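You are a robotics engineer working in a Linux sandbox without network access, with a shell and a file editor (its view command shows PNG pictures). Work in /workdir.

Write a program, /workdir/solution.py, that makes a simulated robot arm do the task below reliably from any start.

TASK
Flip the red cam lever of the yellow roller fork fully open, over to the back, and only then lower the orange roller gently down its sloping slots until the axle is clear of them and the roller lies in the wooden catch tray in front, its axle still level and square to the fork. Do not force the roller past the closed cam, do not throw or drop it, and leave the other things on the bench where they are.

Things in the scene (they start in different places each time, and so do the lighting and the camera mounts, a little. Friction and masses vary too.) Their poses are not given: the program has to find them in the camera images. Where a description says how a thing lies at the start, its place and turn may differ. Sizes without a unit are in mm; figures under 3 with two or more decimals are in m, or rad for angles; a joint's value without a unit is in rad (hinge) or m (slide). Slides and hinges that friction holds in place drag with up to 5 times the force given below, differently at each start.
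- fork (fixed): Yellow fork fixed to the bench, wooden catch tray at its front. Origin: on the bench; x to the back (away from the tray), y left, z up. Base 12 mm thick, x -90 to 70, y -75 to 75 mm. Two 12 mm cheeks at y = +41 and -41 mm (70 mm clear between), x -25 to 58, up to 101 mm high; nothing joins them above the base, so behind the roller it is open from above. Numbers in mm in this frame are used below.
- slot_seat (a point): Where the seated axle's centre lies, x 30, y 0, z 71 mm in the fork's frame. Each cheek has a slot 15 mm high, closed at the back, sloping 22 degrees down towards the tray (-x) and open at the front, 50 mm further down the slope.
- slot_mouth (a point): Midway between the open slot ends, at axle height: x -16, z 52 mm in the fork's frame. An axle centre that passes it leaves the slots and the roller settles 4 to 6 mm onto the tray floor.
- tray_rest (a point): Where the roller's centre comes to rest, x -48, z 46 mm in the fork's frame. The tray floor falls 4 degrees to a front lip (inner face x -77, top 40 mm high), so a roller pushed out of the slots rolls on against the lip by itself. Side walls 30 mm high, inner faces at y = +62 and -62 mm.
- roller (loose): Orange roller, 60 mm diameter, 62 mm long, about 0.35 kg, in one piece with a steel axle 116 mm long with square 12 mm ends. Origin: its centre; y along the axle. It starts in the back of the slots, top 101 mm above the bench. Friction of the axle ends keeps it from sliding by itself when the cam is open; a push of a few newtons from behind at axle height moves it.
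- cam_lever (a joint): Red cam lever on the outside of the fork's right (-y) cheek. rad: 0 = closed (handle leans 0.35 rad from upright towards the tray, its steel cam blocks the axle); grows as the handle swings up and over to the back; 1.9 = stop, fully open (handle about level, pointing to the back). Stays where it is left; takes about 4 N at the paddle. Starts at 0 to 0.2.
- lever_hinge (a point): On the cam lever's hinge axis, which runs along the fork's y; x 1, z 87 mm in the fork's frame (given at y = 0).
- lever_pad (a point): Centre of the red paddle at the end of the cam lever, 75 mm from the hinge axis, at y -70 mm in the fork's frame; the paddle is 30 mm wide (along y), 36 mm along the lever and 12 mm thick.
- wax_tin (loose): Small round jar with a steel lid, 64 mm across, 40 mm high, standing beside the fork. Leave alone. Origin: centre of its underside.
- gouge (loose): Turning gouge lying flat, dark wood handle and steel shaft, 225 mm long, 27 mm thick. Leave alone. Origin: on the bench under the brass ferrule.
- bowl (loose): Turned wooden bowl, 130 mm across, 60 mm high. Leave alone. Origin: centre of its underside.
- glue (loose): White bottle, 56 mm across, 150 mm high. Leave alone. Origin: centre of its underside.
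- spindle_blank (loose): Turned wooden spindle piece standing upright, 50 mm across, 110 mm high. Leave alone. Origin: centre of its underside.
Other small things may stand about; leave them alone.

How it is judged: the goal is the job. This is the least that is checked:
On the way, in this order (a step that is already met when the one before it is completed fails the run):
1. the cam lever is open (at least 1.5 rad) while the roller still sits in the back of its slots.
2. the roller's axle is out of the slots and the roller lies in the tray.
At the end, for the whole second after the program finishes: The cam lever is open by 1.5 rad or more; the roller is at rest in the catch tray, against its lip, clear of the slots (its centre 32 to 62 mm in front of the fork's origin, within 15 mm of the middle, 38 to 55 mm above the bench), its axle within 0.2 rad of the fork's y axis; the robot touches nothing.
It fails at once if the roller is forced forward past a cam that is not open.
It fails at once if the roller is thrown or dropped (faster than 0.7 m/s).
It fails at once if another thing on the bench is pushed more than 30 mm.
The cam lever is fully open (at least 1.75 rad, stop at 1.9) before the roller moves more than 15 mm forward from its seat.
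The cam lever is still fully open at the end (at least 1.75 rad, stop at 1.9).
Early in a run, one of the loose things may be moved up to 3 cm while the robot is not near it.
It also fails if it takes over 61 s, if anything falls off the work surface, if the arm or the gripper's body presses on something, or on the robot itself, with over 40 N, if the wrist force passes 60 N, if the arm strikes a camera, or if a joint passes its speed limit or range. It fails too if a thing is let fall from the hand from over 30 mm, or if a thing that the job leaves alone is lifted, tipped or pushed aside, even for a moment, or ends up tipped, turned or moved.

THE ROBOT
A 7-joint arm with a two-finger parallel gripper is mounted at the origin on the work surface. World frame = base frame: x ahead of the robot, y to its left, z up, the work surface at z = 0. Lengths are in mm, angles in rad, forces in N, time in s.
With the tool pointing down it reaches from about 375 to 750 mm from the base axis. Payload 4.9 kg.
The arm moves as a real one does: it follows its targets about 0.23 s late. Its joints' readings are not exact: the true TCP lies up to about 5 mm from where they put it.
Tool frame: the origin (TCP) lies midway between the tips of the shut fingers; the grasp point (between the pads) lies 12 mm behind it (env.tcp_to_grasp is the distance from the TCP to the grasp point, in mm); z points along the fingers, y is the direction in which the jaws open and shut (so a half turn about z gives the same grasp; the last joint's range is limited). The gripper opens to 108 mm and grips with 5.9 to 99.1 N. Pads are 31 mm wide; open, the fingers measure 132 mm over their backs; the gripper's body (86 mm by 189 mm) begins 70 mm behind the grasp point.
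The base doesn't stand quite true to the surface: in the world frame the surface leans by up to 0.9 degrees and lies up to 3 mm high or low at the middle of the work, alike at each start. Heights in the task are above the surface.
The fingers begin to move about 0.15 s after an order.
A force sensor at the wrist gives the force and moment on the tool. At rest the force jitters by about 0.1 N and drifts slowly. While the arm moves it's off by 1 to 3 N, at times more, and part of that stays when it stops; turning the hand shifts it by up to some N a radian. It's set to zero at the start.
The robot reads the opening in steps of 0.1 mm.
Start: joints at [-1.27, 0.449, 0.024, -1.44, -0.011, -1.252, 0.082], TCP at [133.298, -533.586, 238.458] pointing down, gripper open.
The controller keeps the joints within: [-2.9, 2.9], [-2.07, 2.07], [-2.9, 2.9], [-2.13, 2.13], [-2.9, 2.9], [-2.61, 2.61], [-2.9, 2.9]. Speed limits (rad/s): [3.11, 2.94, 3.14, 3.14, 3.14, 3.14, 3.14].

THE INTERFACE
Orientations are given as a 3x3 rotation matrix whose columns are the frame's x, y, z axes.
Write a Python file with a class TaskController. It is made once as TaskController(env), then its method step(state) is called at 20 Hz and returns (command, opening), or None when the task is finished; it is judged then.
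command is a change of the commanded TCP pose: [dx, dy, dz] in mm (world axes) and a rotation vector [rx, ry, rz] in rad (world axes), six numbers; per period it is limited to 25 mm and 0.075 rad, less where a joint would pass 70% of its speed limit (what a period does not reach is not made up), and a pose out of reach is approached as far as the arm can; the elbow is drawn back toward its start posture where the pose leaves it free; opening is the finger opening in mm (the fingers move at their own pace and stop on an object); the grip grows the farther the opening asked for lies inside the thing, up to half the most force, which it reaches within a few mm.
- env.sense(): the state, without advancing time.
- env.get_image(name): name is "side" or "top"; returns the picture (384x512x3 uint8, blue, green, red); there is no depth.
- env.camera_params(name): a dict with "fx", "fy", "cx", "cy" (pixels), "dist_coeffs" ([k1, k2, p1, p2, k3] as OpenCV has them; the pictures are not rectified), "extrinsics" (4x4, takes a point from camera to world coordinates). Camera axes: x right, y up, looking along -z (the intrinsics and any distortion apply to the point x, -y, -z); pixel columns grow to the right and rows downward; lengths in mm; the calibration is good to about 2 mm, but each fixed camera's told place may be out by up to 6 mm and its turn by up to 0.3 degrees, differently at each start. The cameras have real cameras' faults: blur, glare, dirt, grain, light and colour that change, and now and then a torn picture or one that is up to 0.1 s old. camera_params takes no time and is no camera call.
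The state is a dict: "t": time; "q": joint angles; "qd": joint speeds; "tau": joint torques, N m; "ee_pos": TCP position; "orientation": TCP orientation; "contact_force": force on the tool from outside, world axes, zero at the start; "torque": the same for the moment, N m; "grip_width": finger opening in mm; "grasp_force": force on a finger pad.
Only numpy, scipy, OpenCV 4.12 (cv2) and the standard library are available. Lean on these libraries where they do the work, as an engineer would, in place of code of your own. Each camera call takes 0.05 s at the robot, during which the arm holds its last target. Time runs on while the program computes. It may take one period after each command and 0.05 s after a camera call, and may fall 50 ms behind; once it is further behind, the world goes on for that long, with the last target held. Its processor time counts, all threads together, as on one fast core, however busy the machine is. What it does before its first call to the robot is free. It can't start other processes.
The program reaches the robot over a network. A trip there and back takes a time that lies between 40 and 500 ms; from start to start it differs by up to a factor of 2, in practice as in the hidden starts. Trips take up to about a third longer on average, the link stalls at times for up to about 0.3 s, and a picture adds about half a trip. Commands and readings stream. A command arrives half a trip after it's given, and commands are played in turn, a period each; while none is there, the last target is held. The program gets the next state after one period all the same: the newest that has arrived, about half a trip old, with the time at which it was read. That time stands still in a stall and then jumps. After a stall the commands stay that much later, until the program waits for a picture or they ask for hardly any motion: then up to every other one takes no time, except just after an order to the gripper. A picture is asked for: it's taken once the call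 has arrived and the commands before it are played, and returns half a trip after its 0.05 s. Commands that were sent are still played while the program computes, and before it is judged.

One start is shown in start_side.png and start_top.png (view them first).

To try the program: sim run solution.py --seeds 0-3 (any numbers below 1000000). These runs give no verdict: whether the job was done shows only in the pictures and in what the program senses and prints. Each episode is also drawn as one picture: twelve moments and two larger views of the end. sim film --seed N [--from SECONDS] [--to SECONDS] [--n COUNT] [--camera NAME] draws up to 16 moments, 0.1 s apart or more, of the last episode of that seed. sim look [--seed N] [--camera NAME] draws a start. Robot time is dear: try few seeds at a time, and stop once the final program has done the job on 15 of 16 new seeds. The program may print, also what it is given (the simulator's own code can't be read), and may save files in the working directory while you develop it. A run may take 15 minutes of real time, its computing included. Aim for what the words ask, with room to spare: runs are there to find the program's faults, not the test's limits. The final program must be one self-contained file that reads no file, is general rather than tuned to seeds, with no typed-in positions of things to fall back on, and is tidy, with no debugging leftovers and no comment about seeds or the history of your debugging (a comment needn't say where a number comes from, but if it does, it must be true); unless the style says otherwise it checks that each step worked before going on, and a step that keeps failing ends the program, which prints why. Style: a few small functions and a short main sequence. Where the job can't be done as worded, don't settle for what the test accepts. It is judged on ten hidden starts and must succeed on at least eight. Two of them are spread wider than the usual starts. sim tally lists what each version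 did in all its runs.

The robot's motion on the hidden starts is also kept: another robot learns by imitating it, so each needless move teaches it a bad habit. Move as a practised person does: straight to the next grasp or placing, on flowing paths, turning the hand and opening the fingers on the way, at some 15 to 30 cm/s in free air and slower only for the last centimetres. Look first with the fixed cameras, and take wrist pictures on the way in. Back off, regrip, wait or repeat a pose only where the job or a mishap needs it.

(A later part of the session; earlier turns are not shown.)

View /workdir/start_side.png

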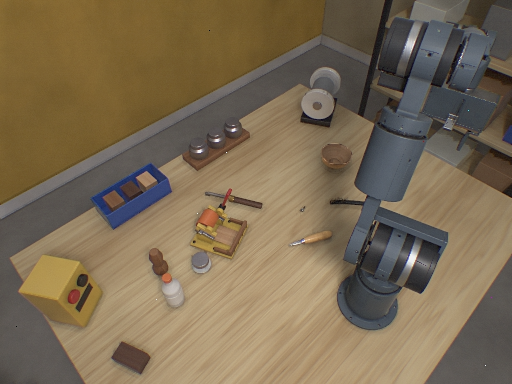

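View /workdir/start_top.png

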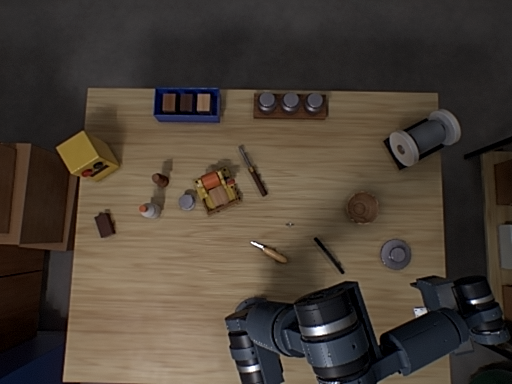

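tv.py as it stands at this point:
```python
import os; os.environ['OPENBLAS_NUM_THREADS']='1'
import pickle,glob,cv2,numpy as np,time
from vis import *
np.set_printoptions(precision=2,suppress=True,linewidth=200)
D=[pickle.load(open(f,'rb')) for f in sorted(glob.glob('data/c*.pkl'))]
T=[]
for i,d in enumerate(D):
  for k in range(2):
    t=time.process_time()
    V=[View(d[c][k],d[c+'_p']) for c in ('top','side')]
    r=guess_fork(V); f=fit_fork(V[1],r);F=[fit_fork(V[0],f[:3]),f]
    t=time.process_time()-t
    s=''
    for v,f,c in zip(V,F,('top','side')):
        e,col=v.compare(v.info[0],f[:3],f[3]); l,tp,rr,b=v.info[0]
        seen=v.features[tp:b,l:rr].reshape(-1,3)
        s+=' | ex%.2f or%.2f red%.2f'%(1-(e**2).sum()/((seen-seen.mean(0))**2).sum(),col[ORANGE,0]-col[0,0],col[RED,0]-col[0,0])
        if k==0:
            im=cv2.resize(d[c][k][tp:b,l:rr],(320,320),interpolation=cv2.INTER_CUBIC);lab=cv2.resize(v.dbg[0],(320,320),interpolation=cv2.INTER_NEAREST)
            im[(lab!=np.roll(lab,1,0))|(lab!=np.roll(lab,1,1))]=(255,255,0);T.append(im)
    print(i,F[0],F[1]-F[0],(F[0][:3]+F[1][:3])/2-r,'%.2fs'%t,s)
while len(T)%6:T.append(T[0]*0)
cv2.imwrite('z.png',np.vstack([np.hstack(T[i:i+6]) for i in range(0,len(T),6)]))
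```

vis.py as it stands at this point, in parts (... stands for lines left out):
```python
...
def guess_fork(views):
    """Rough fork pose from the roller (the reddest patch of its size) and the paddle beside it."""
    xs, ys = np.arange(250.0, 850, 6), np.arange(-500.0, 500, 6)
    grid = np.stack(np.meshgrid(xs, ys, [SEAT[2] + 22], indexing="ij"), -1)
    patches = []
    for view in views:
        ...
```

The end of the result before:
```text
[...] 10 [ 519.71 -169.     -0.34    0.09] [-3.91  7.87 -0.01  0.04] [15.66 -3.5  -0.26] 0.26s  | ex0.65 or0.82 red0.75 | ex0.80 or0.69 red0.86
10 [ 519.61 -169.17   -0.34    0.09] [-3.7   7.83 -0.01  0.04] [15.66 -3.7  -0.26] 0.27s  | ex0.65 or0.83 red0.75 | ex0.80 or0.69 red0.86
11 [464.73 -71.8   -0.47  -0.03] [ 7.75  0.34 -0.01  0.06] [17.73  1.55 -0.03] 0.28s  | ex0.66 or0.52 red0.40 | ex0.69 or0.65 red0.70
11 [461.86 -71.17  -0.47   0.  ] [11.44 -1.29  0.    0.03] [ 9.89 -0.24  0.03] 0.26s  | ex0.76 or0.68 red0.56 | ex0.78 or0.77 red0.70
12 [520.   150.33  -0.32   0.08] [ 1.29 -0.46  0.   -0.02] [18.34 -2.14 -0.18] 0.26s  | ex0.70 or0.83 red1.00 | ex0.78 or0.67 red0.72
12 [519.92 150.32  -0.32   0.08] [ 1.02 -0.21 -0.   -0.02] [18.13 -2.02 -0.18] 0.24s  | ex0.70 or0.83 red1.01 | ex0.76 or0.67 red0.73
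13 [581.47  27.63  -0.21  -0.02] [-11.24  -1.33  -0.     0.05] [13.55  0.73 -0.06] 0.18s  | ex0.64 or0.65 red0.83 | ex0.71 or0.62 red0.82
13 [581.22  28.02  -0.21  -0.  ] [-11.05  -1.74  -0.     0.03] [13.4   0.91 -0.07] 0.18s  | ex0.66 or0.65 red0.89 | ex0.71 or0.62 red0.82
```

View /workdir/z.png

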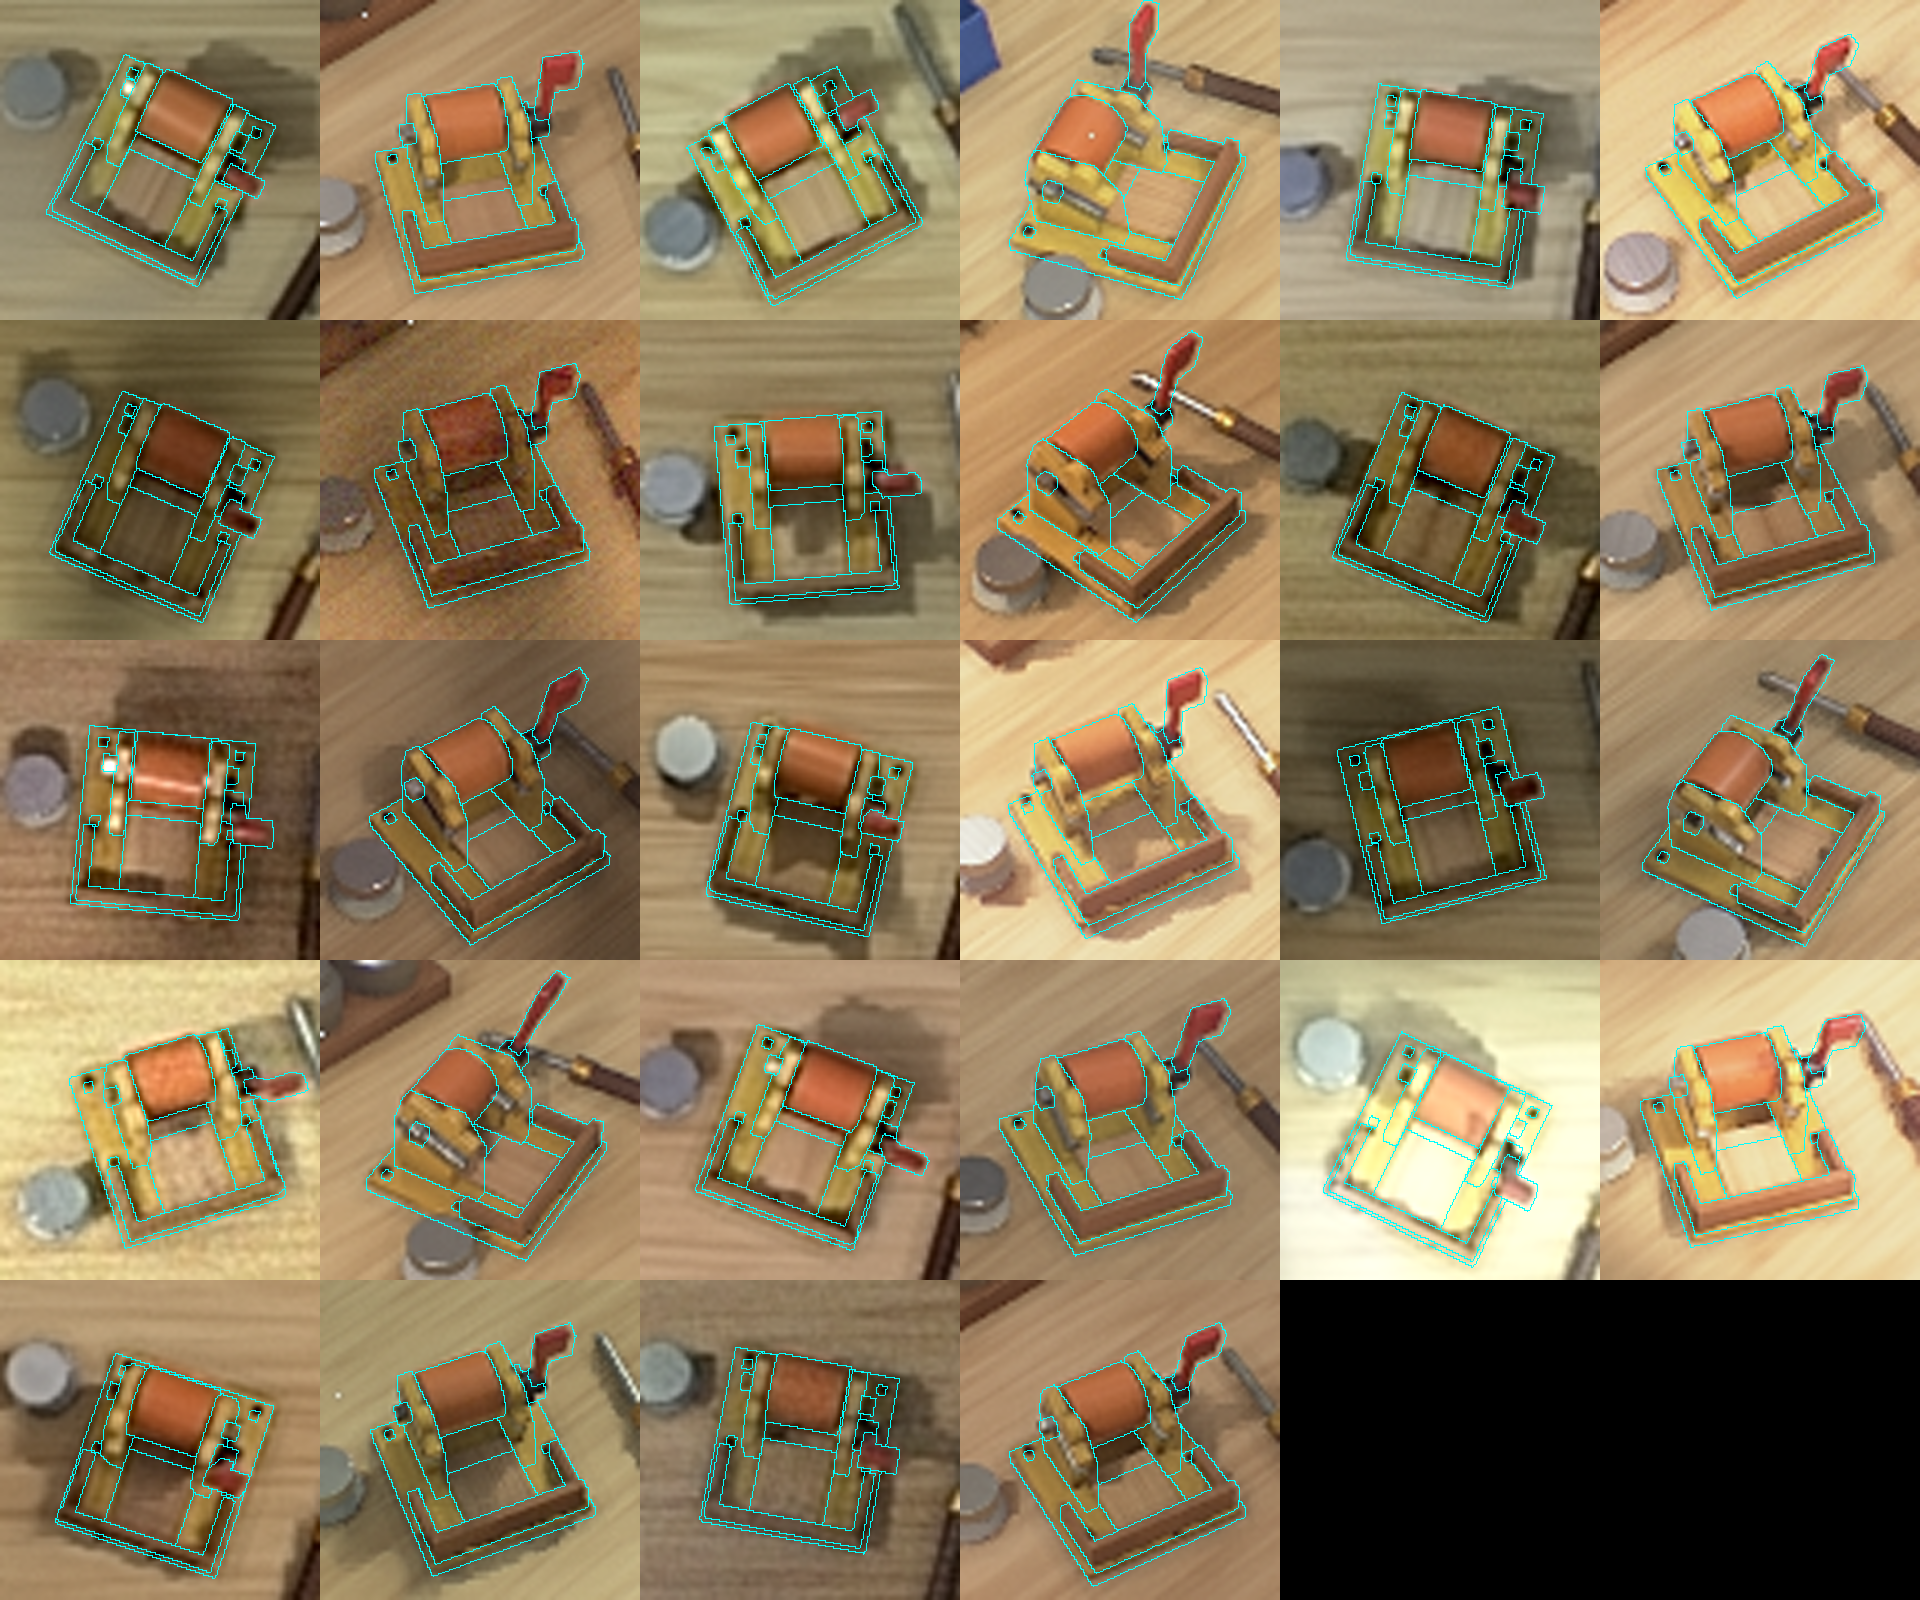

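```bash
cd /workdir; sed -i 's/\[SEAT\[2\] + 22\]/[SEAT[2] + 6]/' vis.py; python3 tv.py | cut -c1-100 | awk 'NR%2'
cat > mot.py <<'E'


from scipy.interpolate import make_interp_spline, BSpline
PERIOD, ACCELERATION = 0.05, 600.0
FINGER = 12.0

def trajectory(controls):
    controls = np.asarray(controls, float)
    n = len(controls); k = min(2, n - 1)
    curve = BSpline(np.r_[[0] * k, np.linspace(0, 1, n - k + 1), [1] * k], controls, k)(np.linspace(0, 1, 60 * n))
    steps = np.linalg.norm(np.diff(curve[:, :3], axis=0), axis=1)
    run = np.r_[0, np.cumsum(steps)]
    speed = np.minimum(curve[:, 3], np.sqrt(2 * ACCELERATION * np.minimum(run, run[-1] - run)) + 5)
    times = np.r_[0, np.cumsum(2 * steps / (speed[1:] + speed[:-1]))]
    return make_interp_spline(times, curve[:, :3], 1)(np.linspace(0, times[-1], int(times[-1] / PERIOD) + 2)[1:])

class TaskController:
    def __init__(s, env):
        s.env=env; s.g=s.main(); s.log=[]; s.ph=0
    def step(s, st):
        s.state=st
        c=next(s.g,None)
        s.log.append(dict(st,target=s.target.copy(),ph=s.ph))
        if c is None:
            import pickle,time
            pickle.dump((s.fork,s.log,s.ims),open('/workdir/data/r%d.pkl'%time.time_ns(),'wb'))
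        return c
    def snap(s):
        s.ims.append({c:(s.env.get_image(c),s.env.camera_params(c)) for c in ('top','side')})
    def follow(s, ctl, turn=np.zeros(3), until=None, pre=[]):
        s.ph+=1
        ctl=np.array(ctl,float); ctl[:,:3]=to_world(s.fork,ctl[:,:3])
        P=trajectory([[*s.target,ctl[0,3]],*pre,*ctl])
        u=np.clip(np.arange(len(P)+1)*PERIOD/2.0,0,1); u=np.diff(u*u*(3-2*u))
        for p,w in zip(P,u):
            if until and until(): return True
            d=p-s.target; s.target=p
            yield np.r_[d,turn*w],0.0
    def main(s):
        s.target=np.array(s.state['ee_pos']); s.ims=[]; s.snap()
        V=[View(*s.ims[0][c]) for c in ('top','side')]
        f=fit_fork(V[1],guess_fork(V)); F=[fit_fork(V[0],f[:3]),f]; print(F)
        s.fork=np.mean(F,0)[:3]
        R=Rotation.from_euler('z',s.fork[2]).as_matrix()@np.array([[0,-1,0],[-1,0,0],[0,0,-1.]])
        turn=Rotation.from_matrix(R@s.state['orientation'].T).as_rotvec()
        tip=lambda a: on_lever(a,75.,-6.,-74.)-[FINGER,0,0]
        yield from s.follow([(-110,-200,220,280),(-90,-74,162,120),(-55,-74,162,50)]+[(*tip(a),60) for a in np.arange(.35,1.61,.125)]+[(*tip(1.68),15)],turn)
        for _ in range(10): yield np.zeros(6),0.
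        f0=s.state['contact_force'][2]
        r=yield from s.follow([(*(tip(1.9)-[0,0,12]),8)],until=lambda:s.state['contact_force'][2]>f0+10)
        print('stop',r)
        for _ in range(10): yield np.zeros(6),0.
        yield from s.follow([(70,-74,125,100)])
        for _ in range(10): yield np.zeros(6),0.
        s.snap()
        yield from s.follow([(95,-74,125,100),(95,0,125,100),(95,0,64,60),(80,0,64,30)])
        s.snap()
        f0=s.state['contact_force']
        r=yield from s.follow([(72,0,62,25),(26,0,44,25),(10,0,42,25)],until=lambda:np.linalg.norm(s.state['contact_force']-f0)>20)
        print('push',r)
        for _ in range(10): yield np.zeros(6),0.
        yield from s.follow([(20,0,60,100),(25,0,150,200),(25,-80,220,200)])
        for _ in range(10): yield np.zeros(6),0.
        s.snap()
E
cat vis.py mot.py > t1.py; sim run t1.py --seeds 2 --film
cat > pl.py <<'E'
import pickle,glob,sys,numpy as np
from scipy.spatial.transform import Rotation
np.set_printoptions(precision=1,suppress=True,linewidth=200)
fork,log,ims=pickle.load(open(sorted(glob.glob('data/r*.pkl'))[int(sys.argv[1])],'rb'))
R=Rotation.from_euler('z',fork[2]).inv();o=np.r_[fork[:2],0]
for l in log[::int(sys.argv[2])]: print('%.2f'%l['t'],l['ph'],R.apply(l['target']-o),R.apply(l['ee_pos']-o),R.apply(l['contact_force']),R.apply(l['torque']*1000).round(),l['grip_width'])
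E
python3 pl.py -1 2
```

```text
0 [600.62 -56.95  -0.45   0.09] [-14.19   2.89  -0.03   0.03] [11.99  3.01 -0.14] 0.49s  | ex0.62 or
1 [586.89 200.45   0.49   0.21] [  1.19 -10.23  -0.02  -0.01] [-2.46  8.21 -0.04] 0.36s  | ex0.73 or
2 [542.28  45.88  -0.19  -0.05] [ 1.03 -0.15 -0.01  0.04] [16.49  1.57 -0.06] 0.36s  | ex0.74 or0.81
3 [588.64 -37.08  -0.41   0.03] [ 0.12  3.04 -0.01  0.02] [5.01 0.02 0.09] 0.18s  | ex0.70 or0.95 re
4 [536.88 -24.9    0.12   0.1 ] [ 2.85 -0.61 -0.02  0.05] [0.28 7.94 0.07] 0.18s  | ex0.70 or0.80 re
5 [589.72 -18.18  -0.37  -0.01] [ 1.44  5.03 -0.03  0.03] [ 8.28 -6.84 -0.01] 0.20s  | ex0.70 or0.84
6 [520.94 -32.86  -0.09  -0.03] [ 0.99  1.23 -0.05  0.14] [0.42 3.99 0.14] 0.20s  | ex0.50 or0.62 re
7 [579.77  74.8   -0.23   0.09] [ 1.85  5.47 -0.02  0.05] [ 6.59 -0.9  -0.16] 0.22s  | ex0.64 or0.70
8 [467.2   78.33   0.29   0.07] [-4.8  -6.84  0.02  0.02] [-1.57  9.64  0.14] 0.18s  | ex0.76 or0.85
9 [ 641.52 -129.33    0.29    0.03] [-10.62  11.35   0.01  -0.  ] [1.84 3.08 0.14] 0.19s  | ex0.77 o
10 [ 519.54 -168.84   -0.34    0.09] [-3.81  7.61 -0.01  0.04] [ 8.62  3.2  -0.08] 0.18s  | ex0.65 o
11 [464.88 -71.89  -0.47  -0.03] [ 7.5   0.33 -0.02  0.06] [10.93 -0.15  0.03] 0.26s  | ex0.66 or0.5
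12 [520.44 150.46  -0.32   0.07] [ 0.62 -0.53 -0.   -0.01] [ 5.21 -1.29  0.  ] 0.18s  | ex0.69 or0.8
13 [581.16  27.49  -0.22  -0.01] [-11.09  -1.53  -0.02   0.06] [6.59 2.96 0.03] 0.14s  | ex0.64 or0.
seed 2: ran (21.11 s, 0.32 s of it while the program computed)
  peaks (forces smoothed over 0.04 s; joint_speed as a share of its limit): {'wrist_N': 52.18, 'joint_speed': 0.34}
  printed:
    [array([ 5.89838838e+02, -1.81892959e+01, -3.72875952e-01, -1.13145871e-02]), array([ 5.91341208e+02, -1.30057412e+01, -4.01963744e-01,  2.03590421e-02])]
    stop True
    push None
seed 2 drawn, picture: /workdir/pics/film_15_2.png
1 run
0.00 1 [-226.9 -648.9  238.2] [-227.8 -652.2  238.3] [0. 0. 0.] [-1.  4. -2.] 107.502
0.88 1 [-225.2 -642.2  237.9] [-227.8 -652.2  238.3] [ 0.2  0.1 -0.1] [3. 6. 6.] 107.502
0.97 1 [-222.3 -631.   237.4] [-227.8 -652.2  238.3] [-0.1 -0.   0. ] [ 2. -4. 10.] 107.502
1.08 1 [-217.5 -612.5  236.7] [-227.4 -650.9  238.3] [ 0.4 -1.1  0.1] [-38.   6.   3.] 106.02600000000001
1.19 1 [-211.1 -587.9  235.6] [-226.4 -646.2  238. ] [-0.6 -1.8  0.7] [-52.  18.   2.] 94.218
1.28 1 [-204.1 -560.9  234.3] [-224.4 -638.9  237.6] [ 0.5 -2.5 -0.2] [-82.  23.   1.] 82.41000000000001
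1.39 1 [-197.1 -533.9  233. ] [-220.6 -624.6  237.1] [ 0.7 -1.8 -1.7] [-68.  22.   5.] 68.14200000000001
1.49 1 [-190.2 -507.1  231.6] [-215.5 -606.3  236.4] [ 1.6 -0.6 -1.3] [-37.  13.   9.] 54.981
1.57 1 [-183.3 -480.3  230.2] [-210.4 -588.   235.8] [-1.1  0.4  0.4] [-40.  15.   6.] 43.91100000000001
1.68 1 [-176.4 -453.6  228.7] [-203.2 -561.6  234.8] [ 0.5 -0.8 -1.2] [-20.   7.   5.] 29.643000000000004
1.78 1 [-169.7 -427.1  227.1] [-196.3 -535.7  233.7] [ 0.1  0.2 -1.2] [-5. -8.  3.] 16.482
1.88 1 [-163.  -400.8  225.4] [-189.3 -509.3  232.5] [ 0.5 -0.3  1.7] [ 2.  6. -2.] 3.9360000000000004
1.99 1 [-156.3 -374.6  223.6] [-181.8 -480.5  230.9] [-2.4  0.  -1.3] [-1. -3.  3.] 0.49200000000000005
2.07 1 [-149.8 -348.7  221.6] [-176.8 -460.6  229.8] [ 1.8 -0.4 -1.6] [11. -2. 10.] 0.49200000000000005
2.18 1 [-143.4 -323.1  219.6] [-169.1 -429.8  227.9] [-0.3  3.5 -0.4] [-12.   2.   3.] 0.49200000000000005
2.29 1 [-137.1 -297.8  217.4] [-161.8 -401.2  226. ] [ 1.5  0.8 -1.4] [7. 5. 3.] 0.49200000000000005
2.38 1 [-130.9 -272.8  215. ] [-155.8 -377.3  224.3] [-1.9 -1.6 -0.2] [ 1.  9. 10.] 0.49200000000000005
2.47 1 [-124.9 -248.4  212.3] [-150.4 -355.7  222.7] [-0.1 -1.1 -0.7] [-0.  8.  8.] 0.49200000000000005
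2.59 1 [-119.2 -224.4  209.4] [-142.4 -323.8  220.2] [-0.   0.5  0.5] [9. 5. 9.] 0.49200000000000005
2.68 1 [-113.7 -201.2  206.1] [-136.7 -300.7  218.3] [-1.3 -1.  -0.8] [ 7. 10.  6.] 0.49200000000000005
2.78 1 [-108.5 -178.7  202.3] [-130.5 -275.8  216.4] [-0.7  0.9 -2.5] [9. 5. 6.] 0.49200000000000005
2.87 1 [-103.9 -157.3  197.7] [-125.7 -255.5  214.3] [-0.9  0.   0.4] [  2. -12.   6.] 0.49200000000000005
2.98 1 [-100.1 -137.7  191.3] [-119.8 -227.6  210.4] [ 0.2 -0.3  0.2] [ 8. 10. -0.] 0.49200000000000005
3.09 1 [ -97.1 -120.7  183.5] [-113.8 -202.5  206.9] [0.  0.7 0.1] [10.  8.  5.] 0.49200000000000005
3.18 1 [ -93.6 -105.8  176.6] [-109.3 -182.2  203.3] [ 0.9 -0.6  0.5] [28.  7.  4.] 0.49200000000000005
3.28 1 [-89.5 -93.  170.7] [-105.  -161.7  198.6] [ 0.7 -0.3 -1.2] [19. -0. 11.] 0.49200000000000005
3.39 1 [-84.3 -82.5 165.9] [-101.  -141.2  192. ] [-0.  -0.5  1.2] [31. 10.  4.] 0.49200000000000005
3.46 1 [-77.4 -75.3 162.6] [ -98.9 -129.6  187.5] [-0.3  0.4  0.4] [26. 16. -6.] 0.49200000000000005
3.58 1 [-69. -74. 162.] [ -94.8 -111.4  179.8] [0.6 0.8 0.7] [26. 22.  7.] 0.49200000000000005
3.68 1 [-61.7 -74.  162. ] [-90.  -97.1 173.4] [ 0.1 -1.9  0.9] [38. 23.  6.] 0.49200000000000005
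3.79 1 [-55.4 -74.  162. ] [-83.9 -85.8 168. ] [-0.9  0.3  0.1] [55. 37.  6.] 0.49200000000000005
3.88 1 [-49.5 -74.  162. ] [-77.3 -79.6 165. ] [-0.7  0.9  0.6] [44. 13.  3.] 0.49200000000000005
3.99 1 [-44. -74. 162.] [-69.4 -76.  163.2] [ 0.3  1.1 -0.3] [35. 14. -0.] 0.49200000000000005
4.07 1 [-38.5 -74.  162. ] [-64.2 -75.  162.7] [ 1.5  0.  -0.9] [7. 2. 1.] 0.49200000000000005
4.17 1 [-33. -74. 162.] [-57.2 -74.4 162.5] [-1.8 -0.6  0.2] [7. 2. 9.] 0.49200000000000005
4.29 1 [-27.4 -74.  162. ] [-53.9 -74.6 162.1] [-19.4   2.9  16.9] [ 537. 4063.  -22.] 0.49200000000000005
4.37 1 [-21.6 -74.  162. ] [-50.6 -74.7 162.3] [-19.1  -0.7  16.1] [-110. 3761.  -57.] 0.49200000000000005
4.47 1 [-15.7 -74.  162. ] [-43.7 -74.7 162.6] [-16.6  -0.3  14.4] [-165. 3175.  -53.] 0.49200000000000005
4.56 1 [ -9.7 -74.  162.1] [-38.7 -74.7 162.6] [-13.7  -0.4  12.2] [-192. 2893.  -64.] 0.49200000000000005
4.68 1 [ -3.7 -74.  161.7] [-31.2 -74.7 162.6] [-12.9  -1.5  12.1] [-206. 2585.  -71.] 0.49200000000000005
4.73 1 [  2.2 -74.  160.9] [-28.2 -74.7 162.6] [-11.2  -0.9  11.7] [-231. 2493.  -92.] 0.49200000000000005
4.73 1 [  8.1 -74.  159.6] [-28.2 -74.7 162.6] [-11.2  -0.9  11.7] [-231. 2493.  -92.] 0.49200000000000005
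4.96 1 [ 13.8 -74.  157.9] [-15.7 -74.8 162.5] [-13.3  -1.4  11.6] [-194. 2815.  -97.] 0.49200000000000005
5.08 1 [ 19.4 -74.  155.7] [-11.3 -74.9 162.2] [-12.4  -0.6   8.6] [-137. 2793.  -94.] 0.49200000000000005
5.17 1 [ 24.7 -74.  153. ] [ -8.2 -74.9 162. ] [-12.9  -0.8   6. ] [ -72. 2863.  -68.] 0.49200000000000005
5.29 1 [ 29.9 -74.  150. ] [ -2.5 -75.  161.1] [-13.1   0.5   4.7] [  44. 2826.  -56.] 0.49200000000000005
5.38 1 [ 34.8 -74.  146.5] [  2.4 -75.1 159.9] [-13.1   0.2   4.1] [ -26. 2816.  -55.] 0.49200000000000005
5.48 1 [ 39.4 -74.  142.7] [  7.9 -75.2 158.2] [-13.4  -0.2   3.9] [ -69. 2860.  -59.] 0.49200000000000005
5.59 1 [ 43.7 -74.  138.5] [ 13.7 -75.3 155.9] [-14.2  -0.    3.8] [-117. 2931.  -51.] 0.49200000000000005
5.67 1 [ 47.6 -74.  134. ] [ 18.1 -75.4 153.7] [-12.7  -1.1   2.9] [-155. 3011.  -60.] 0.49200000000000005
5.78 1 [ 51.2 -74.  129.1] [ 23.5 -75.4 150.5] [-13.9  -1.1   3.8] [-214. 3140.  -58.] 0.49200000000000005
5.88 1 [ 54.3 -74.  124. ] [ 28.3 -75.5 147.2] [-13.4  -2.3   3.1] [-257. 3263.  -64.] 0.49200000000000005
5.99 1 [ 57.1 -74.  118.7] [ 33.1 -75.7 143.2] [-14.6  -1.2   3.3] [-234. 3276.  -61.] 0.49200000000000005
6.08 1 [ 59.  -74.  114.2] [ 36.8 -75.8 139.5] [-15.6  -1.8   4.4] [-265. 3339.  -63.] 0.49200000000000005
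6.18 1 [ 60.1 -74.  111.5] [ 40.8 -75.8 135.1] [-15.5  -0.8   4.7] [-288. 3416.  -72.] 0.49200000000000005
6.29 1 [ 60.4 -74.  110.7] [ 44.7 -75.9 130.1] [-14.5  -1.8   5.4] [-321. 3420.  -62.] 0.49200000000000005
6.38 1 [ 60.4 -74.  110.7] [ 47.9 -75.9 125.7] [-15.4  -1.7   5.5] [-388. 3404.  -66.] 0.49200000000000005
6.48 1 [ 60.4 -74.  110.7] [ 51.1 -75.8 120.8] [-14.5  -1.8   7.9] [-544. 3174.  -57.] 0.49200000000000005
6.58 1 [ 60.4 -74.  110.7] [ 53.5 -75.7 116.5] [-12.7  -3.1   7.8] [-653. 2964.  -64.] 0.49200000000000005
6.68 1 [ 60.4 -74.  110.7] [ 55.2 -75.6 113.4] [-12.6  -2.    8. ] [-488. 2820.  -50.] 0.49200000000000005
6.78 2 [ 60.4 -74.  110.4] [ 56.1 -75.6 111.9] [-12.3  -0.3   8.7] [-169. 2849.  -28.] 0.49200000000000005
6.89 2 [ 60.5 -74.  109.6] [ 56.9 -75.7 111.3] [-11.5   0.4   9.7] [  51. 2683.  -33.] 0.49200000000000005
6.97 2 [ 60.6 -74.  108.8] [ 57.  -75.7 111.1] [-12.6   0.1   9. ] [  67. 2810.  -27.] 0.49200000000000005
7.09 2 [ 60.7 -74.  108. ] [ 57.1 -75.7 111. ] [-12.7   0.2   9. ] [  68. 2834.  -28.] 0.49200000000000005
7.17 2 [ 60.8 -74.  107.2] [ 57.1 -75.7 111. ] [-12.6   0.2   9. ] [  54. 2855.  -27.] 0.49200000000000005
7.26 2 [ 60.9 -74.  106.4] [ 57.2 -75.7 110.8] [-12.8  -0.    9.3] [  49. 2835.  -36.] 0.49200000000000005
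7.39 2 [ 61.  -74.  105.7] [ 57.4 -75.7 110.1] [-12.9   0.2   9.3] [  40. 2779.  -33.] 0.49200000000000005
7.46 2 [ 61.1 -74.  104.9] [ 57.5 -75.7 109.6] [-12.5   0.2   9.3] [  25. 2773.  -35.] 0.49200000000000005
7.57 2 [ 61.2 -74.  104.1] [ 57.7 -75.7 108.9] [-12.7  -0.    9.6] [  -1. 2774.  -30.] 0.49200000000000005
7.68 2 [ 61.3 -74.  103.3] [ 58.1 -75.7 108.1] [-12.   -0.7   9.5] [  -2. 2715.  -15.] 0.49200000000000005
7.78 2 [ 61.4 -74.  102.5] [ 58.2 -75.7 107.4] [-12.7  -0.4   9.3] [ -40. 2702.  -38.] 0.49200000000000005
7.88 2 [ 61.5 -74.  101.7] [ 58.5 -75.7 106.7] [-11.4  -1.    9.7] [ -89. 2521.  -31.] 0.49200000000000005
7.98 2 [ 61.6 -74.  101. ] [ 58.7 -75.7 106. ] [-12.2  -0.4  10. ] [ -78. 2689.  -29.] 0.49200000000000005
8.08 2 [ 61.7 -74.  100.2] [ 59.1 -75.7 105.3] [-12.   -0.2  10.5] [ -81. 2598.  -22.] 0.49200000000000005
8.18 2 [ 61.8 -74.   99.4] [ 59.2 -75.7 104.7] [-11.6  -0.7  10.2] [-108. 2591.  -34.] 0.49200000000000005
8.29 2 [ 61.9 -74.   98.6] [ 59.4 -75.7 103.8] [-11.9  -0.4  10.2] [-116. 2552.  -27.] 0.49200000000000005
8.39 2 [ 62.  -74.   97.8] [ 59.5 -75.7 103. ] [-11.1  -0.4  10.1] [-119. 2523.  -29.] 0.49200000000000005
8.48 2 [ 62.1 -74.   97. ] [ 59.7 -75.7 102.3] [-10.7  -0.6  10.4] [-126. 2511.  -36.] 0.49200000000000005
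8.58 2 [ 62.2 -74.   96.2] [ 59.8 -75.8 101.6] [-11.   -0.8  10. ] [-124. 2485.  -34.] 0.49200000000000005
8.67 2 [ 62.3 -74.   95.5] [ 59.9 -75.8 100.9] [-11.   -0.6  10.6] [-127. 2487.  -41.] 0.49200000000000005
8.78 2 [ 62.4 -74.   94.7] [ 60.1 -75.8 100. ] [-11.   -0.9  10.4] [-141. 2475.  -39.] 0.49200000000000005
8.88 2 [ 62.5 -74.   93.9] [ 60.2 -75.8  99.3] [-11.   -0.7  10.9] [-140. 2484.  -40.] 0.49200000000000005
8.98 2 [ 62.6 -74.   93.1] [ 60.5 -75.8  98.6] [-10.7  -0.7  11. ] [-159. 2401.  -48.] 0.49200000000000005
9.07 2 [ 62.7 -74.   92.3] [ 60.6 -75.8  97.9] [-10.4  -0.8  11.1] [-155. 2338.  -43.] 0.49200000000000005
9.16 2 [ 62.8 -74.   91.5] [ 60.6 -75.8  97.2] [-10.3  -1.   10.8] [-159. 2358.  -39.] 0.49200000000000005
9.28 2 [ 62.9 -74.   90.7] [ 61.  -75.8  96.4] [-9.5 -0.7 11. ] [-144. 2234.  -47.] 0.49200000000000005
9.37 2 [ 62.9 -74.   90.4] [ 61.1 -75.8  95.8] [-11.5   0.2  19.3] [ -51. 2464.  -37.] 0.49200000000000005
9.48 2 [ 62.9 -74.   90.4] [ 61.1 -75.8  95.7] [-14.    0.   24.7] [ -53. 2969.  -23.] 0.49200000000000005
9.58 2 [ 62.9 -74.   90.4] [ 61.1 -75.8  95.6] [-15.7   0.2  31.9] [   5. 3398.  -25.] 0.49200000000000005
9.62 2 [ 62.9 -74.   90.4] [ 61.1 -75.8  95.5] [-16.7   0.2  34. ] [  25. 3535.  -29.] 0.49200000000000005
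9.78 2 [ 62.9 -74.   90.4] [ 61.2 -75.8  95.3] [-19.7   0.6  44.3] [ 107. 4173.  -12.] 0.49200000000000005
9.88 3 [ 63.1 -74.   91.5] [ 61.2 -75.8  95.3] [-20.5   0.9  46.6] [ 115. 4333.  -10.] 0.49200000000000005
9.97 3 [ 64.5 -74.   98.4] [ 61.2 -75.8  95.3] [-20.6   0.6  47.4] [ 119. 4410.   -6.] 0.49200000000000005
10.07 3 [ 66.5 -74.  107.7] [ 61.2 -75.8  95.3] [-21.1   0.5  47.9] [ 108. 4457.  -12.] 0.49200000000000005
10.18 3 [ 68.4 -74.  117. ] [ 61.2 -75.8  95.3] [-21.6  -0.2  44. ] [  17. 4574.  -14.] 0.49200000000000005
10.27 3 [ 69.8 -74.  123.8] [ 61.1 -75.8  95.7] [-15.5  -1.   19. ] [-165. 3447.  -47.] 0.49200000000000005
10.38 3 [ 70. -74. 125.] [ 64.9 -75.   98.9] [-0.1 -0.1 -0.2] [  3. -44.   7.] 0.49200000000000005
10.47 3 [ 70. -74. 125.] [ 65.9 -74.8 104.7] [-0.6 -0.6 -1. ] [-7. 10.  8.] 0.49200000000000005
10.58 3 [ 70. -74. 125.] [ 68.1 -74.4 113.9] [ 0.8 -0.   0. ] [2. 1. 5.] 0.49200000000000005
10.68 3 [ 70. -74. 125.] [ 69.5 -74.3 119.9] [ 0.5  0.8 -0. ] [-8. -3. -2.] 0.49200000000000005
10.78 3 [ 70. -74. 125.] [ 69.9 -74.2 123. ] [ 0.3 -0.1  0.2] [ 3. 11. 19.] 0.49200000000000005
10.88 4 [ 71.3 -74.  125. ] [ 69.9 -74.3 124. ] [-0.2 -0.6  0. ] [-0. -1.  3.] 0.49200000000000005
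11.49 4 [ 78.7 -72.6 125. ] [ 70.1 -74.2 125.1] [-0.  -0.5 -0.1] [8. 9. 1.] 0.49200000000000005
11.61 4 [ 86.8 -67.2 125. ] [ 70.1 -74.2 125.1] [-0.1 -0.3 -0.1] [-2. 19.  7.] 0.49200000000000005
11.69 4 [ 91.8 -58.7 125. ] [ 70.7 -74.1 125.8] [-0.4 -0.6 -0.3] [-3. 62.  8.] 0.49200000000000005
11.81 4 [ 94.2 -49.  125. ] [ 75.2 -73.3 126.9] [ 0.2 -0.8  1.3] [-30.  42.   0.] 0.49200000000000005
11.92 4 [ 95.  -39.1 125. ] [ 82.  -70.1 126.2] [ 0.2 -0.4  0.5] [-44.   6.  10.] 0.49200000000000005
12.00 4 [ 95.  -29.2 124.6] [ 86.7 -65.9 125.2] [ 0.5 -1.1  0.8] [-38.  -8.   9.] 0.49200000000000005
12.11 4 [ 95.  -19.5 122.7] [ 90.8 -57.9 124.5] [-0.  -0.3 -0.7] [-23. -20.  -3.] 0.49200000000000005
12.22 4 [ 95.  -10.8 118.6] [ 93.2 -48.3 124.7] [ 1.7 -0.3  0.2] [-12.  -1.   6.] 0.49200000000000005
12.30 4 [ 95.   -4.4 111.9] [ 94.2 -40.3 124.9] [ 0.6 -0.5  0.5] [-11.  -1.  -2.] 0.49200000000000005
12.41 4 [ 95.   -1.  103.8] [ 94.8 -29.8 124.3] [-0.2  0.3  0.9] [10. 17.  7.] 0.49200000000000005
12.51 4 [95.  -0.  95.6] [ 95.  -20.4 122. ] [ 1.5 -1.1  0.4] [18.  1.  0.] 0.49200000000000005
12.60 4 [94.8  0.  87.8] [ 94.7 -13.1 118.1] [-0.3 -1.  -0.1] [28.  6.  2.] 0.49200000000000005
12.72 4 [94.  -0.  80.7] [ 95.   -6.1 110.7] [ 0.9 -0.1  0.9] [32. 27.  0.] 0.49200000000000005
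12.82 4 [92.4 -0.  74.4] [ 95.4  -2.5 103.5] [-0.2  1.   0.8] [20.  2.  7.] 0.49200000000000005
12.91 4 [89.9 -0.  69.3] [95.1 -0.9 96.5] [-0.5  0.2 -0.4] [16. 12. 14.] 0.49200000000000005
13.01 4 [86.5 -0.  65.9] [94.7 -0.6 89.1] [ 0.1  0.2 -0.4] [-1.  2.  3.] 0.49200000000000005
13.12 4 [82.9 -0.  64.3] [93.8 -0.7 81.7] [ 0.5 -0.   0.2] [-4. -3. 15.] 0.49200000000000005
13.21 4 [80. -0. 64.] [92.4 -0.8 76.1] [ 0.6 -0.7 -0.7] [-6. -3.  9.] 0.49200000000000005
13.78 5 [77.8 -0.  63.4] [80.6 -0.1 64.5] [ 0.5  0.2 -0. ] [-0. 17. 10.] 0.49200000000000005
13.87 5 [75.5 -0.  62.7] [80.4 -0.2 64.2] [ 0.5 -0.2 -0.4] [ 1. 10.  4.] 0.49200000000000005
13.97 5 [73.1 -0.  61.9] [80.1 -0.2 64.1] [ 0.5 -0.  -0.1] [-6. -2.  4.] 0.49200000000000005
14.07 5 [70.8  0.  61.1] [79.  -0.2 63.7] [ 0.7 -0.1  0.1] [-3. -5. 12.] 0.49200000000000005
14.18 5 [68.4 -0.  60.3] [77.3 -0.3 63.3] [ 0.6 -0.   0.3] [-6. 17. -8.] 0.49200000000000005
14.27 5 [66.1 -0.  59.5] [75.7 -0.2 62.9] [-0.2  0.1 -0.2] [1. 6. 0.] 0.49200000000000005
14.37 5 [63.8  0.  58.6] [73.6 -0.1 62.2] [ 0.7 -0.2 -0.1] [ 2. -0. 11.] 0.49200000000000005
14.48 5 [61.5 -0.  57.8] [71.  -0.1 61.3] [-0.  -0.6  0.3] [-4. 10.  5.] 0.49200000000000005
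14.57 5 [59.2  0.  56.9] [68.9 -0.1 60.6] [-0.5  0.   0.2] [-12.  10.   7.] 0.49200000000000005
14.68 5 [56.9 -0.  56. ] [66.6 -0.1 59.8] [0.2 0.3 0.2] [-11.   4.  -2.] 0.49200000000000005
14.78 5 [54.6 -0.  55.2] [64.1 -0.1 58.9] [ 0.4 -0.1  0.3] [   1. -173.   -9.] 0.49200000000000005
14.88 5 [52.3  0.  54.3] [62.2 -0.1 58.2] [ 0.8 -0.2 -0.1] [  18. -112.   -2.] 0.49200000000000005
14.96 5 [50.   0.  53.4] [60.2 -0.1 57.4] [ 0.2 -0.8  0.1] [  24. -125.   -6.] 0.49200000000000005
15.07 5 [47.7 -0.  52.5] [57.6 -0.1 56.4] [ 0.3 -0.3  0.5] [   2. -128.   -1.] 0.49200000000000005
15.18 5 [45.4 -0.  51.6] [55.1 -0.2 55.5] [-0.1  0.1 -0.1] [ -12. -128.   10.] 0.49200000000000005
15.28 5 [43.1 -0.  50.8] [52.6 -0.2 54.5] [ 0.3 -0.1  0.4] [  -6. -129.   -5.] 0.49200000000000005
15.38 5 [40.8 -0.  49.9] [50.5 -0.2 53.7] [0.2 0.4 0.4] [  -4. -123.   -5.] 0.49200000000000005
15.47 5 [38.4  0.  49.1] [48.2 -0.1 52.8] [ 0.3 -0.8  1. ] [  -2. -116.    5.] 0.49200000000000005
15.58 5 [36.1 -0.  48.3] [45.7 -0.1 51.8] [ 0.4 -0.1  0.1] [ -12. -123.   -5.] 0.49200000000000005
15.68 5 [33.8  0.  47.6] [43.5 -0.2 51.1] [ 0.9  0.5 -0.1] [ -10. -131.    7.] 0.49200000000000005
15.78 5 [31.4  0.  46.8] [41.2 -0.1 50.2] [0.8 0.2 0.2] [  10. -135.    2.] 0.49200000000000005
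15.87 5 [29.   0.  46.1] [39.1 -0.1 49.5] [0.4 0.2 0.4] [  -4. -129.    4.] 0.49200000000000005
15.97 5 [26.7 -0.  45.4] [36.8 -0.1 48.7] [ 1.4 -0.5  0.1] [  -6. -124.    1.] 0.49200000000000005
16.06 5 [24.3 -0.  44.8] [34.6 -0.1 48. ] [0.6 0.1 0.3] [  -6. -121.    4.] 0.49200000000000005
16.18 5 [21.9 -0.  44.2] [31.7 -0.1 47. ] [ 0.6 -0.2 -0.1] [   3. -131.    2.] 0.49200000000000005
16.28 5 [19.5 -0.  43.7] [29.3 -0.1 46.3] [ 1.3 -0.1 -0.1] [  -5. -129.    6.] 0.49200000000000005
16.38 5 [17.1  0.  43.2] [26.9 -0.1 45.7] [ 0.9 -0.6  0.4] [  -4. -133.    5.] 0.49200000000000005
16.48 5 [14.7 -0.  42.7] [24.8 -0.1 45.1] [ 1.1 -0.4 -0.5] [  -5. -130.    9.] 0.49200000000000005
16.57 5 [12.2 -0.  42.3] [22.4 -0.1 44.5] [ 0.9 -0.5 -0. ] [  -2. -133.    5.] 0.49200000000000005
16.67 5 [10. -0. 42.] [20.1 -0.1 44. ] [ 0.4 -0.1 -0.7] [  2. -66.   7.] 0.49200000000000005
16.77 5 [10. -0. 42.] [17.5 -0.1 43.4] [-0.  -0.9  0. ] [ -2. -50.   9.] 0.49200000000000005
16.79 5 [10. -0. 42.] [17.1 -0.1 43.3] [ 0.3 -0.8  0. ] [ -4. -34.   8.] 0.49200000000000005
16.96 5 [10. -0. 42.] [13.  -0.2 42.6] [ 0.2  0.1 -0.1] [-4. 23.  3.] 0.49200000000000005
17.07 5 [10. -0. 42.] [11.3 -0.1 42.4] [-0.   0.4 -0.5] [-3. 21.  7.] 0.49200000000000005
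17.16 5 [10. -0. 42.] [10.7 -0.1 42.3] [-0.3 -0.4  0. ] [-8. 13.  3.] 0.49200000000000005
17.27 6 [11.9  0.  45.8] [10.4 -0.1 42.2] [ 0.1 -0.2 -0.3] [1. 4. 9.] 0.49200000000000005
17.38 6 [15.2  0.  54.7] [10.2 -0.2 42.1] [-0.2 -0.1 -0.3] [-8.  1.  7.] 0.49200000000000005
17.48 6 [17.8  0.  65. ] [10.2 -0.2 42.1] [ 0.1 -0.1 -0.5] [-4.  5. -3.] 0.49200000000000005
17.58 6 [19.7 -0.  76.1] [10.1 -0.3 43.2] [ 0.3 -0.1 -0.4] [ 3. 46.  0.] 0.49200000000000005
17.68 6 [21.2 -0.  88.5] [11.8 -0.3 47.4] [-0.5 -0.6 -0.8] [-0. 16.  4.] 0.49200000000000005
17.77 6 [ 22.3   0.  102.1] [14.6  0.1 55.1] [-0.3 -0.9 -1.4] [ 1. 11.  4.] 0.49200000000000005
17.87 6 [ 23.1  -1.4 117.2] [17.   0.1 63.8] [-0.3  0.   0.2] [-5.  2. -1.] 0.49200000000000005
17.98 6 [ 23.7  -6.6 132.9] [19.3  0.  75.6] [-1.3 -0.6  0.3] [-11.  -0.   2.] 0.49200000000000005
18.07 6 [ 24.2 -14.9 148.4] [21.  -0.1 87.7] [-0.3  0.2  0.7] [-4. -6.  6.] 0.49200000000000005
18.18 6 [ 24.5 -25.3 163.6] [ 22.2  -0.4 101.1] [ 2.  -0.3 -0.2] [21.  7.  3.] 0.49200000000000005
18.27 6 [ 24.7 -37.4 178.2] [ 23.1  -2.5 115.6] [0.8 1.2 0.3] [39. 15. -4.] 0.49200000000000005
18.37 6 [ 24.9 -50.6 192.3] [ 23.9  -6.9 129.6] [ 0.8 -0.4  1. ] [40.  0. -1.] 0.49200000000000005
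18.48 6 [ 25.  -63.9 205.4] [ 24.7 -15.2 146.3] [ 0.9  1.6 -0. ] [33.  5.  2.] 0.49200000000000005
18.57 6 [ 25.  -73.7 214.4] [ 25.  -24.9 161.3] [-0.   1.8 -2.2] [18. 10. -3.] 0.49200000000000005
18.67 6 [ 25.  -79.  219.1] [ 25.2 -35.2 174.7] [ 1.4 -0.8 -0.1] [11. 11. 15.] 0.49200000000000005
18.77 6 [ 25. -80. 220.] [ 25.5 -48.8 189.8] [0.7 2.6 0.3] [-9.  5. -1.] 0.49200000000000005
18.86 6 [ 25. -80. 220.] [ 25.7 -59.2 200.2] [ 0.5  0.6 -0.3] [-39.   2.   4.] 0.49200000000000005
18.97 6 [ 25. -80. 220.] [ 25.7 -69.9 210.3] [-0.1  0.1 -0.3] [-65.   6.   3.] 0.49200000000000005
18.97 6 [ 25. -80. 220.] [ 25.7 -69.9 210.3] [-0.1  0.1 -0.3] [-65.   6.   3.] 0.49200000000000005
19.18 6 [ 25. -80. 220.] [ 25.2 -78.3 218. ] [-0.4 -0.1 -0.1] [-29.   6.   0.] 0.49200000000000005
19.27 6 [ 25. -80. 220.] [ 25.  -79.2 218.8] [ 0.3 -0.5 -0. ] [-12.   8.  11.] 0.49200000000000005
```

View /workdir/pics/film_15_2.png

```bash
cd /workdir; cat > snaps.py <<'E'
import pickle,glob,sys,numpy as np,cv2
from vis import *
rows=[]
for f in sorted(glob.glob('data/r*.pkl'))[-int(sys.argv[1]):]:
  fork,log,ims=pickle.load(open(f,'rb'))
  for c in ('side','top'):
    T=[]
    for d in ims:
        u,v=View(*d[c]).project(to_world(fork,[[10,0,90.]]))[0].astype(int)
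        T.append(cv2.resize(d[c][0][v-55:v+55,u-55:u+55],(440,440),interpolation=cv2.INTER_CUBIC))
    rows.append(np.hstack(T))
cv2.imwrite('z.png',np.vstack(rows))
E
python3 snaps.py 1
```

View /workdir/z.png

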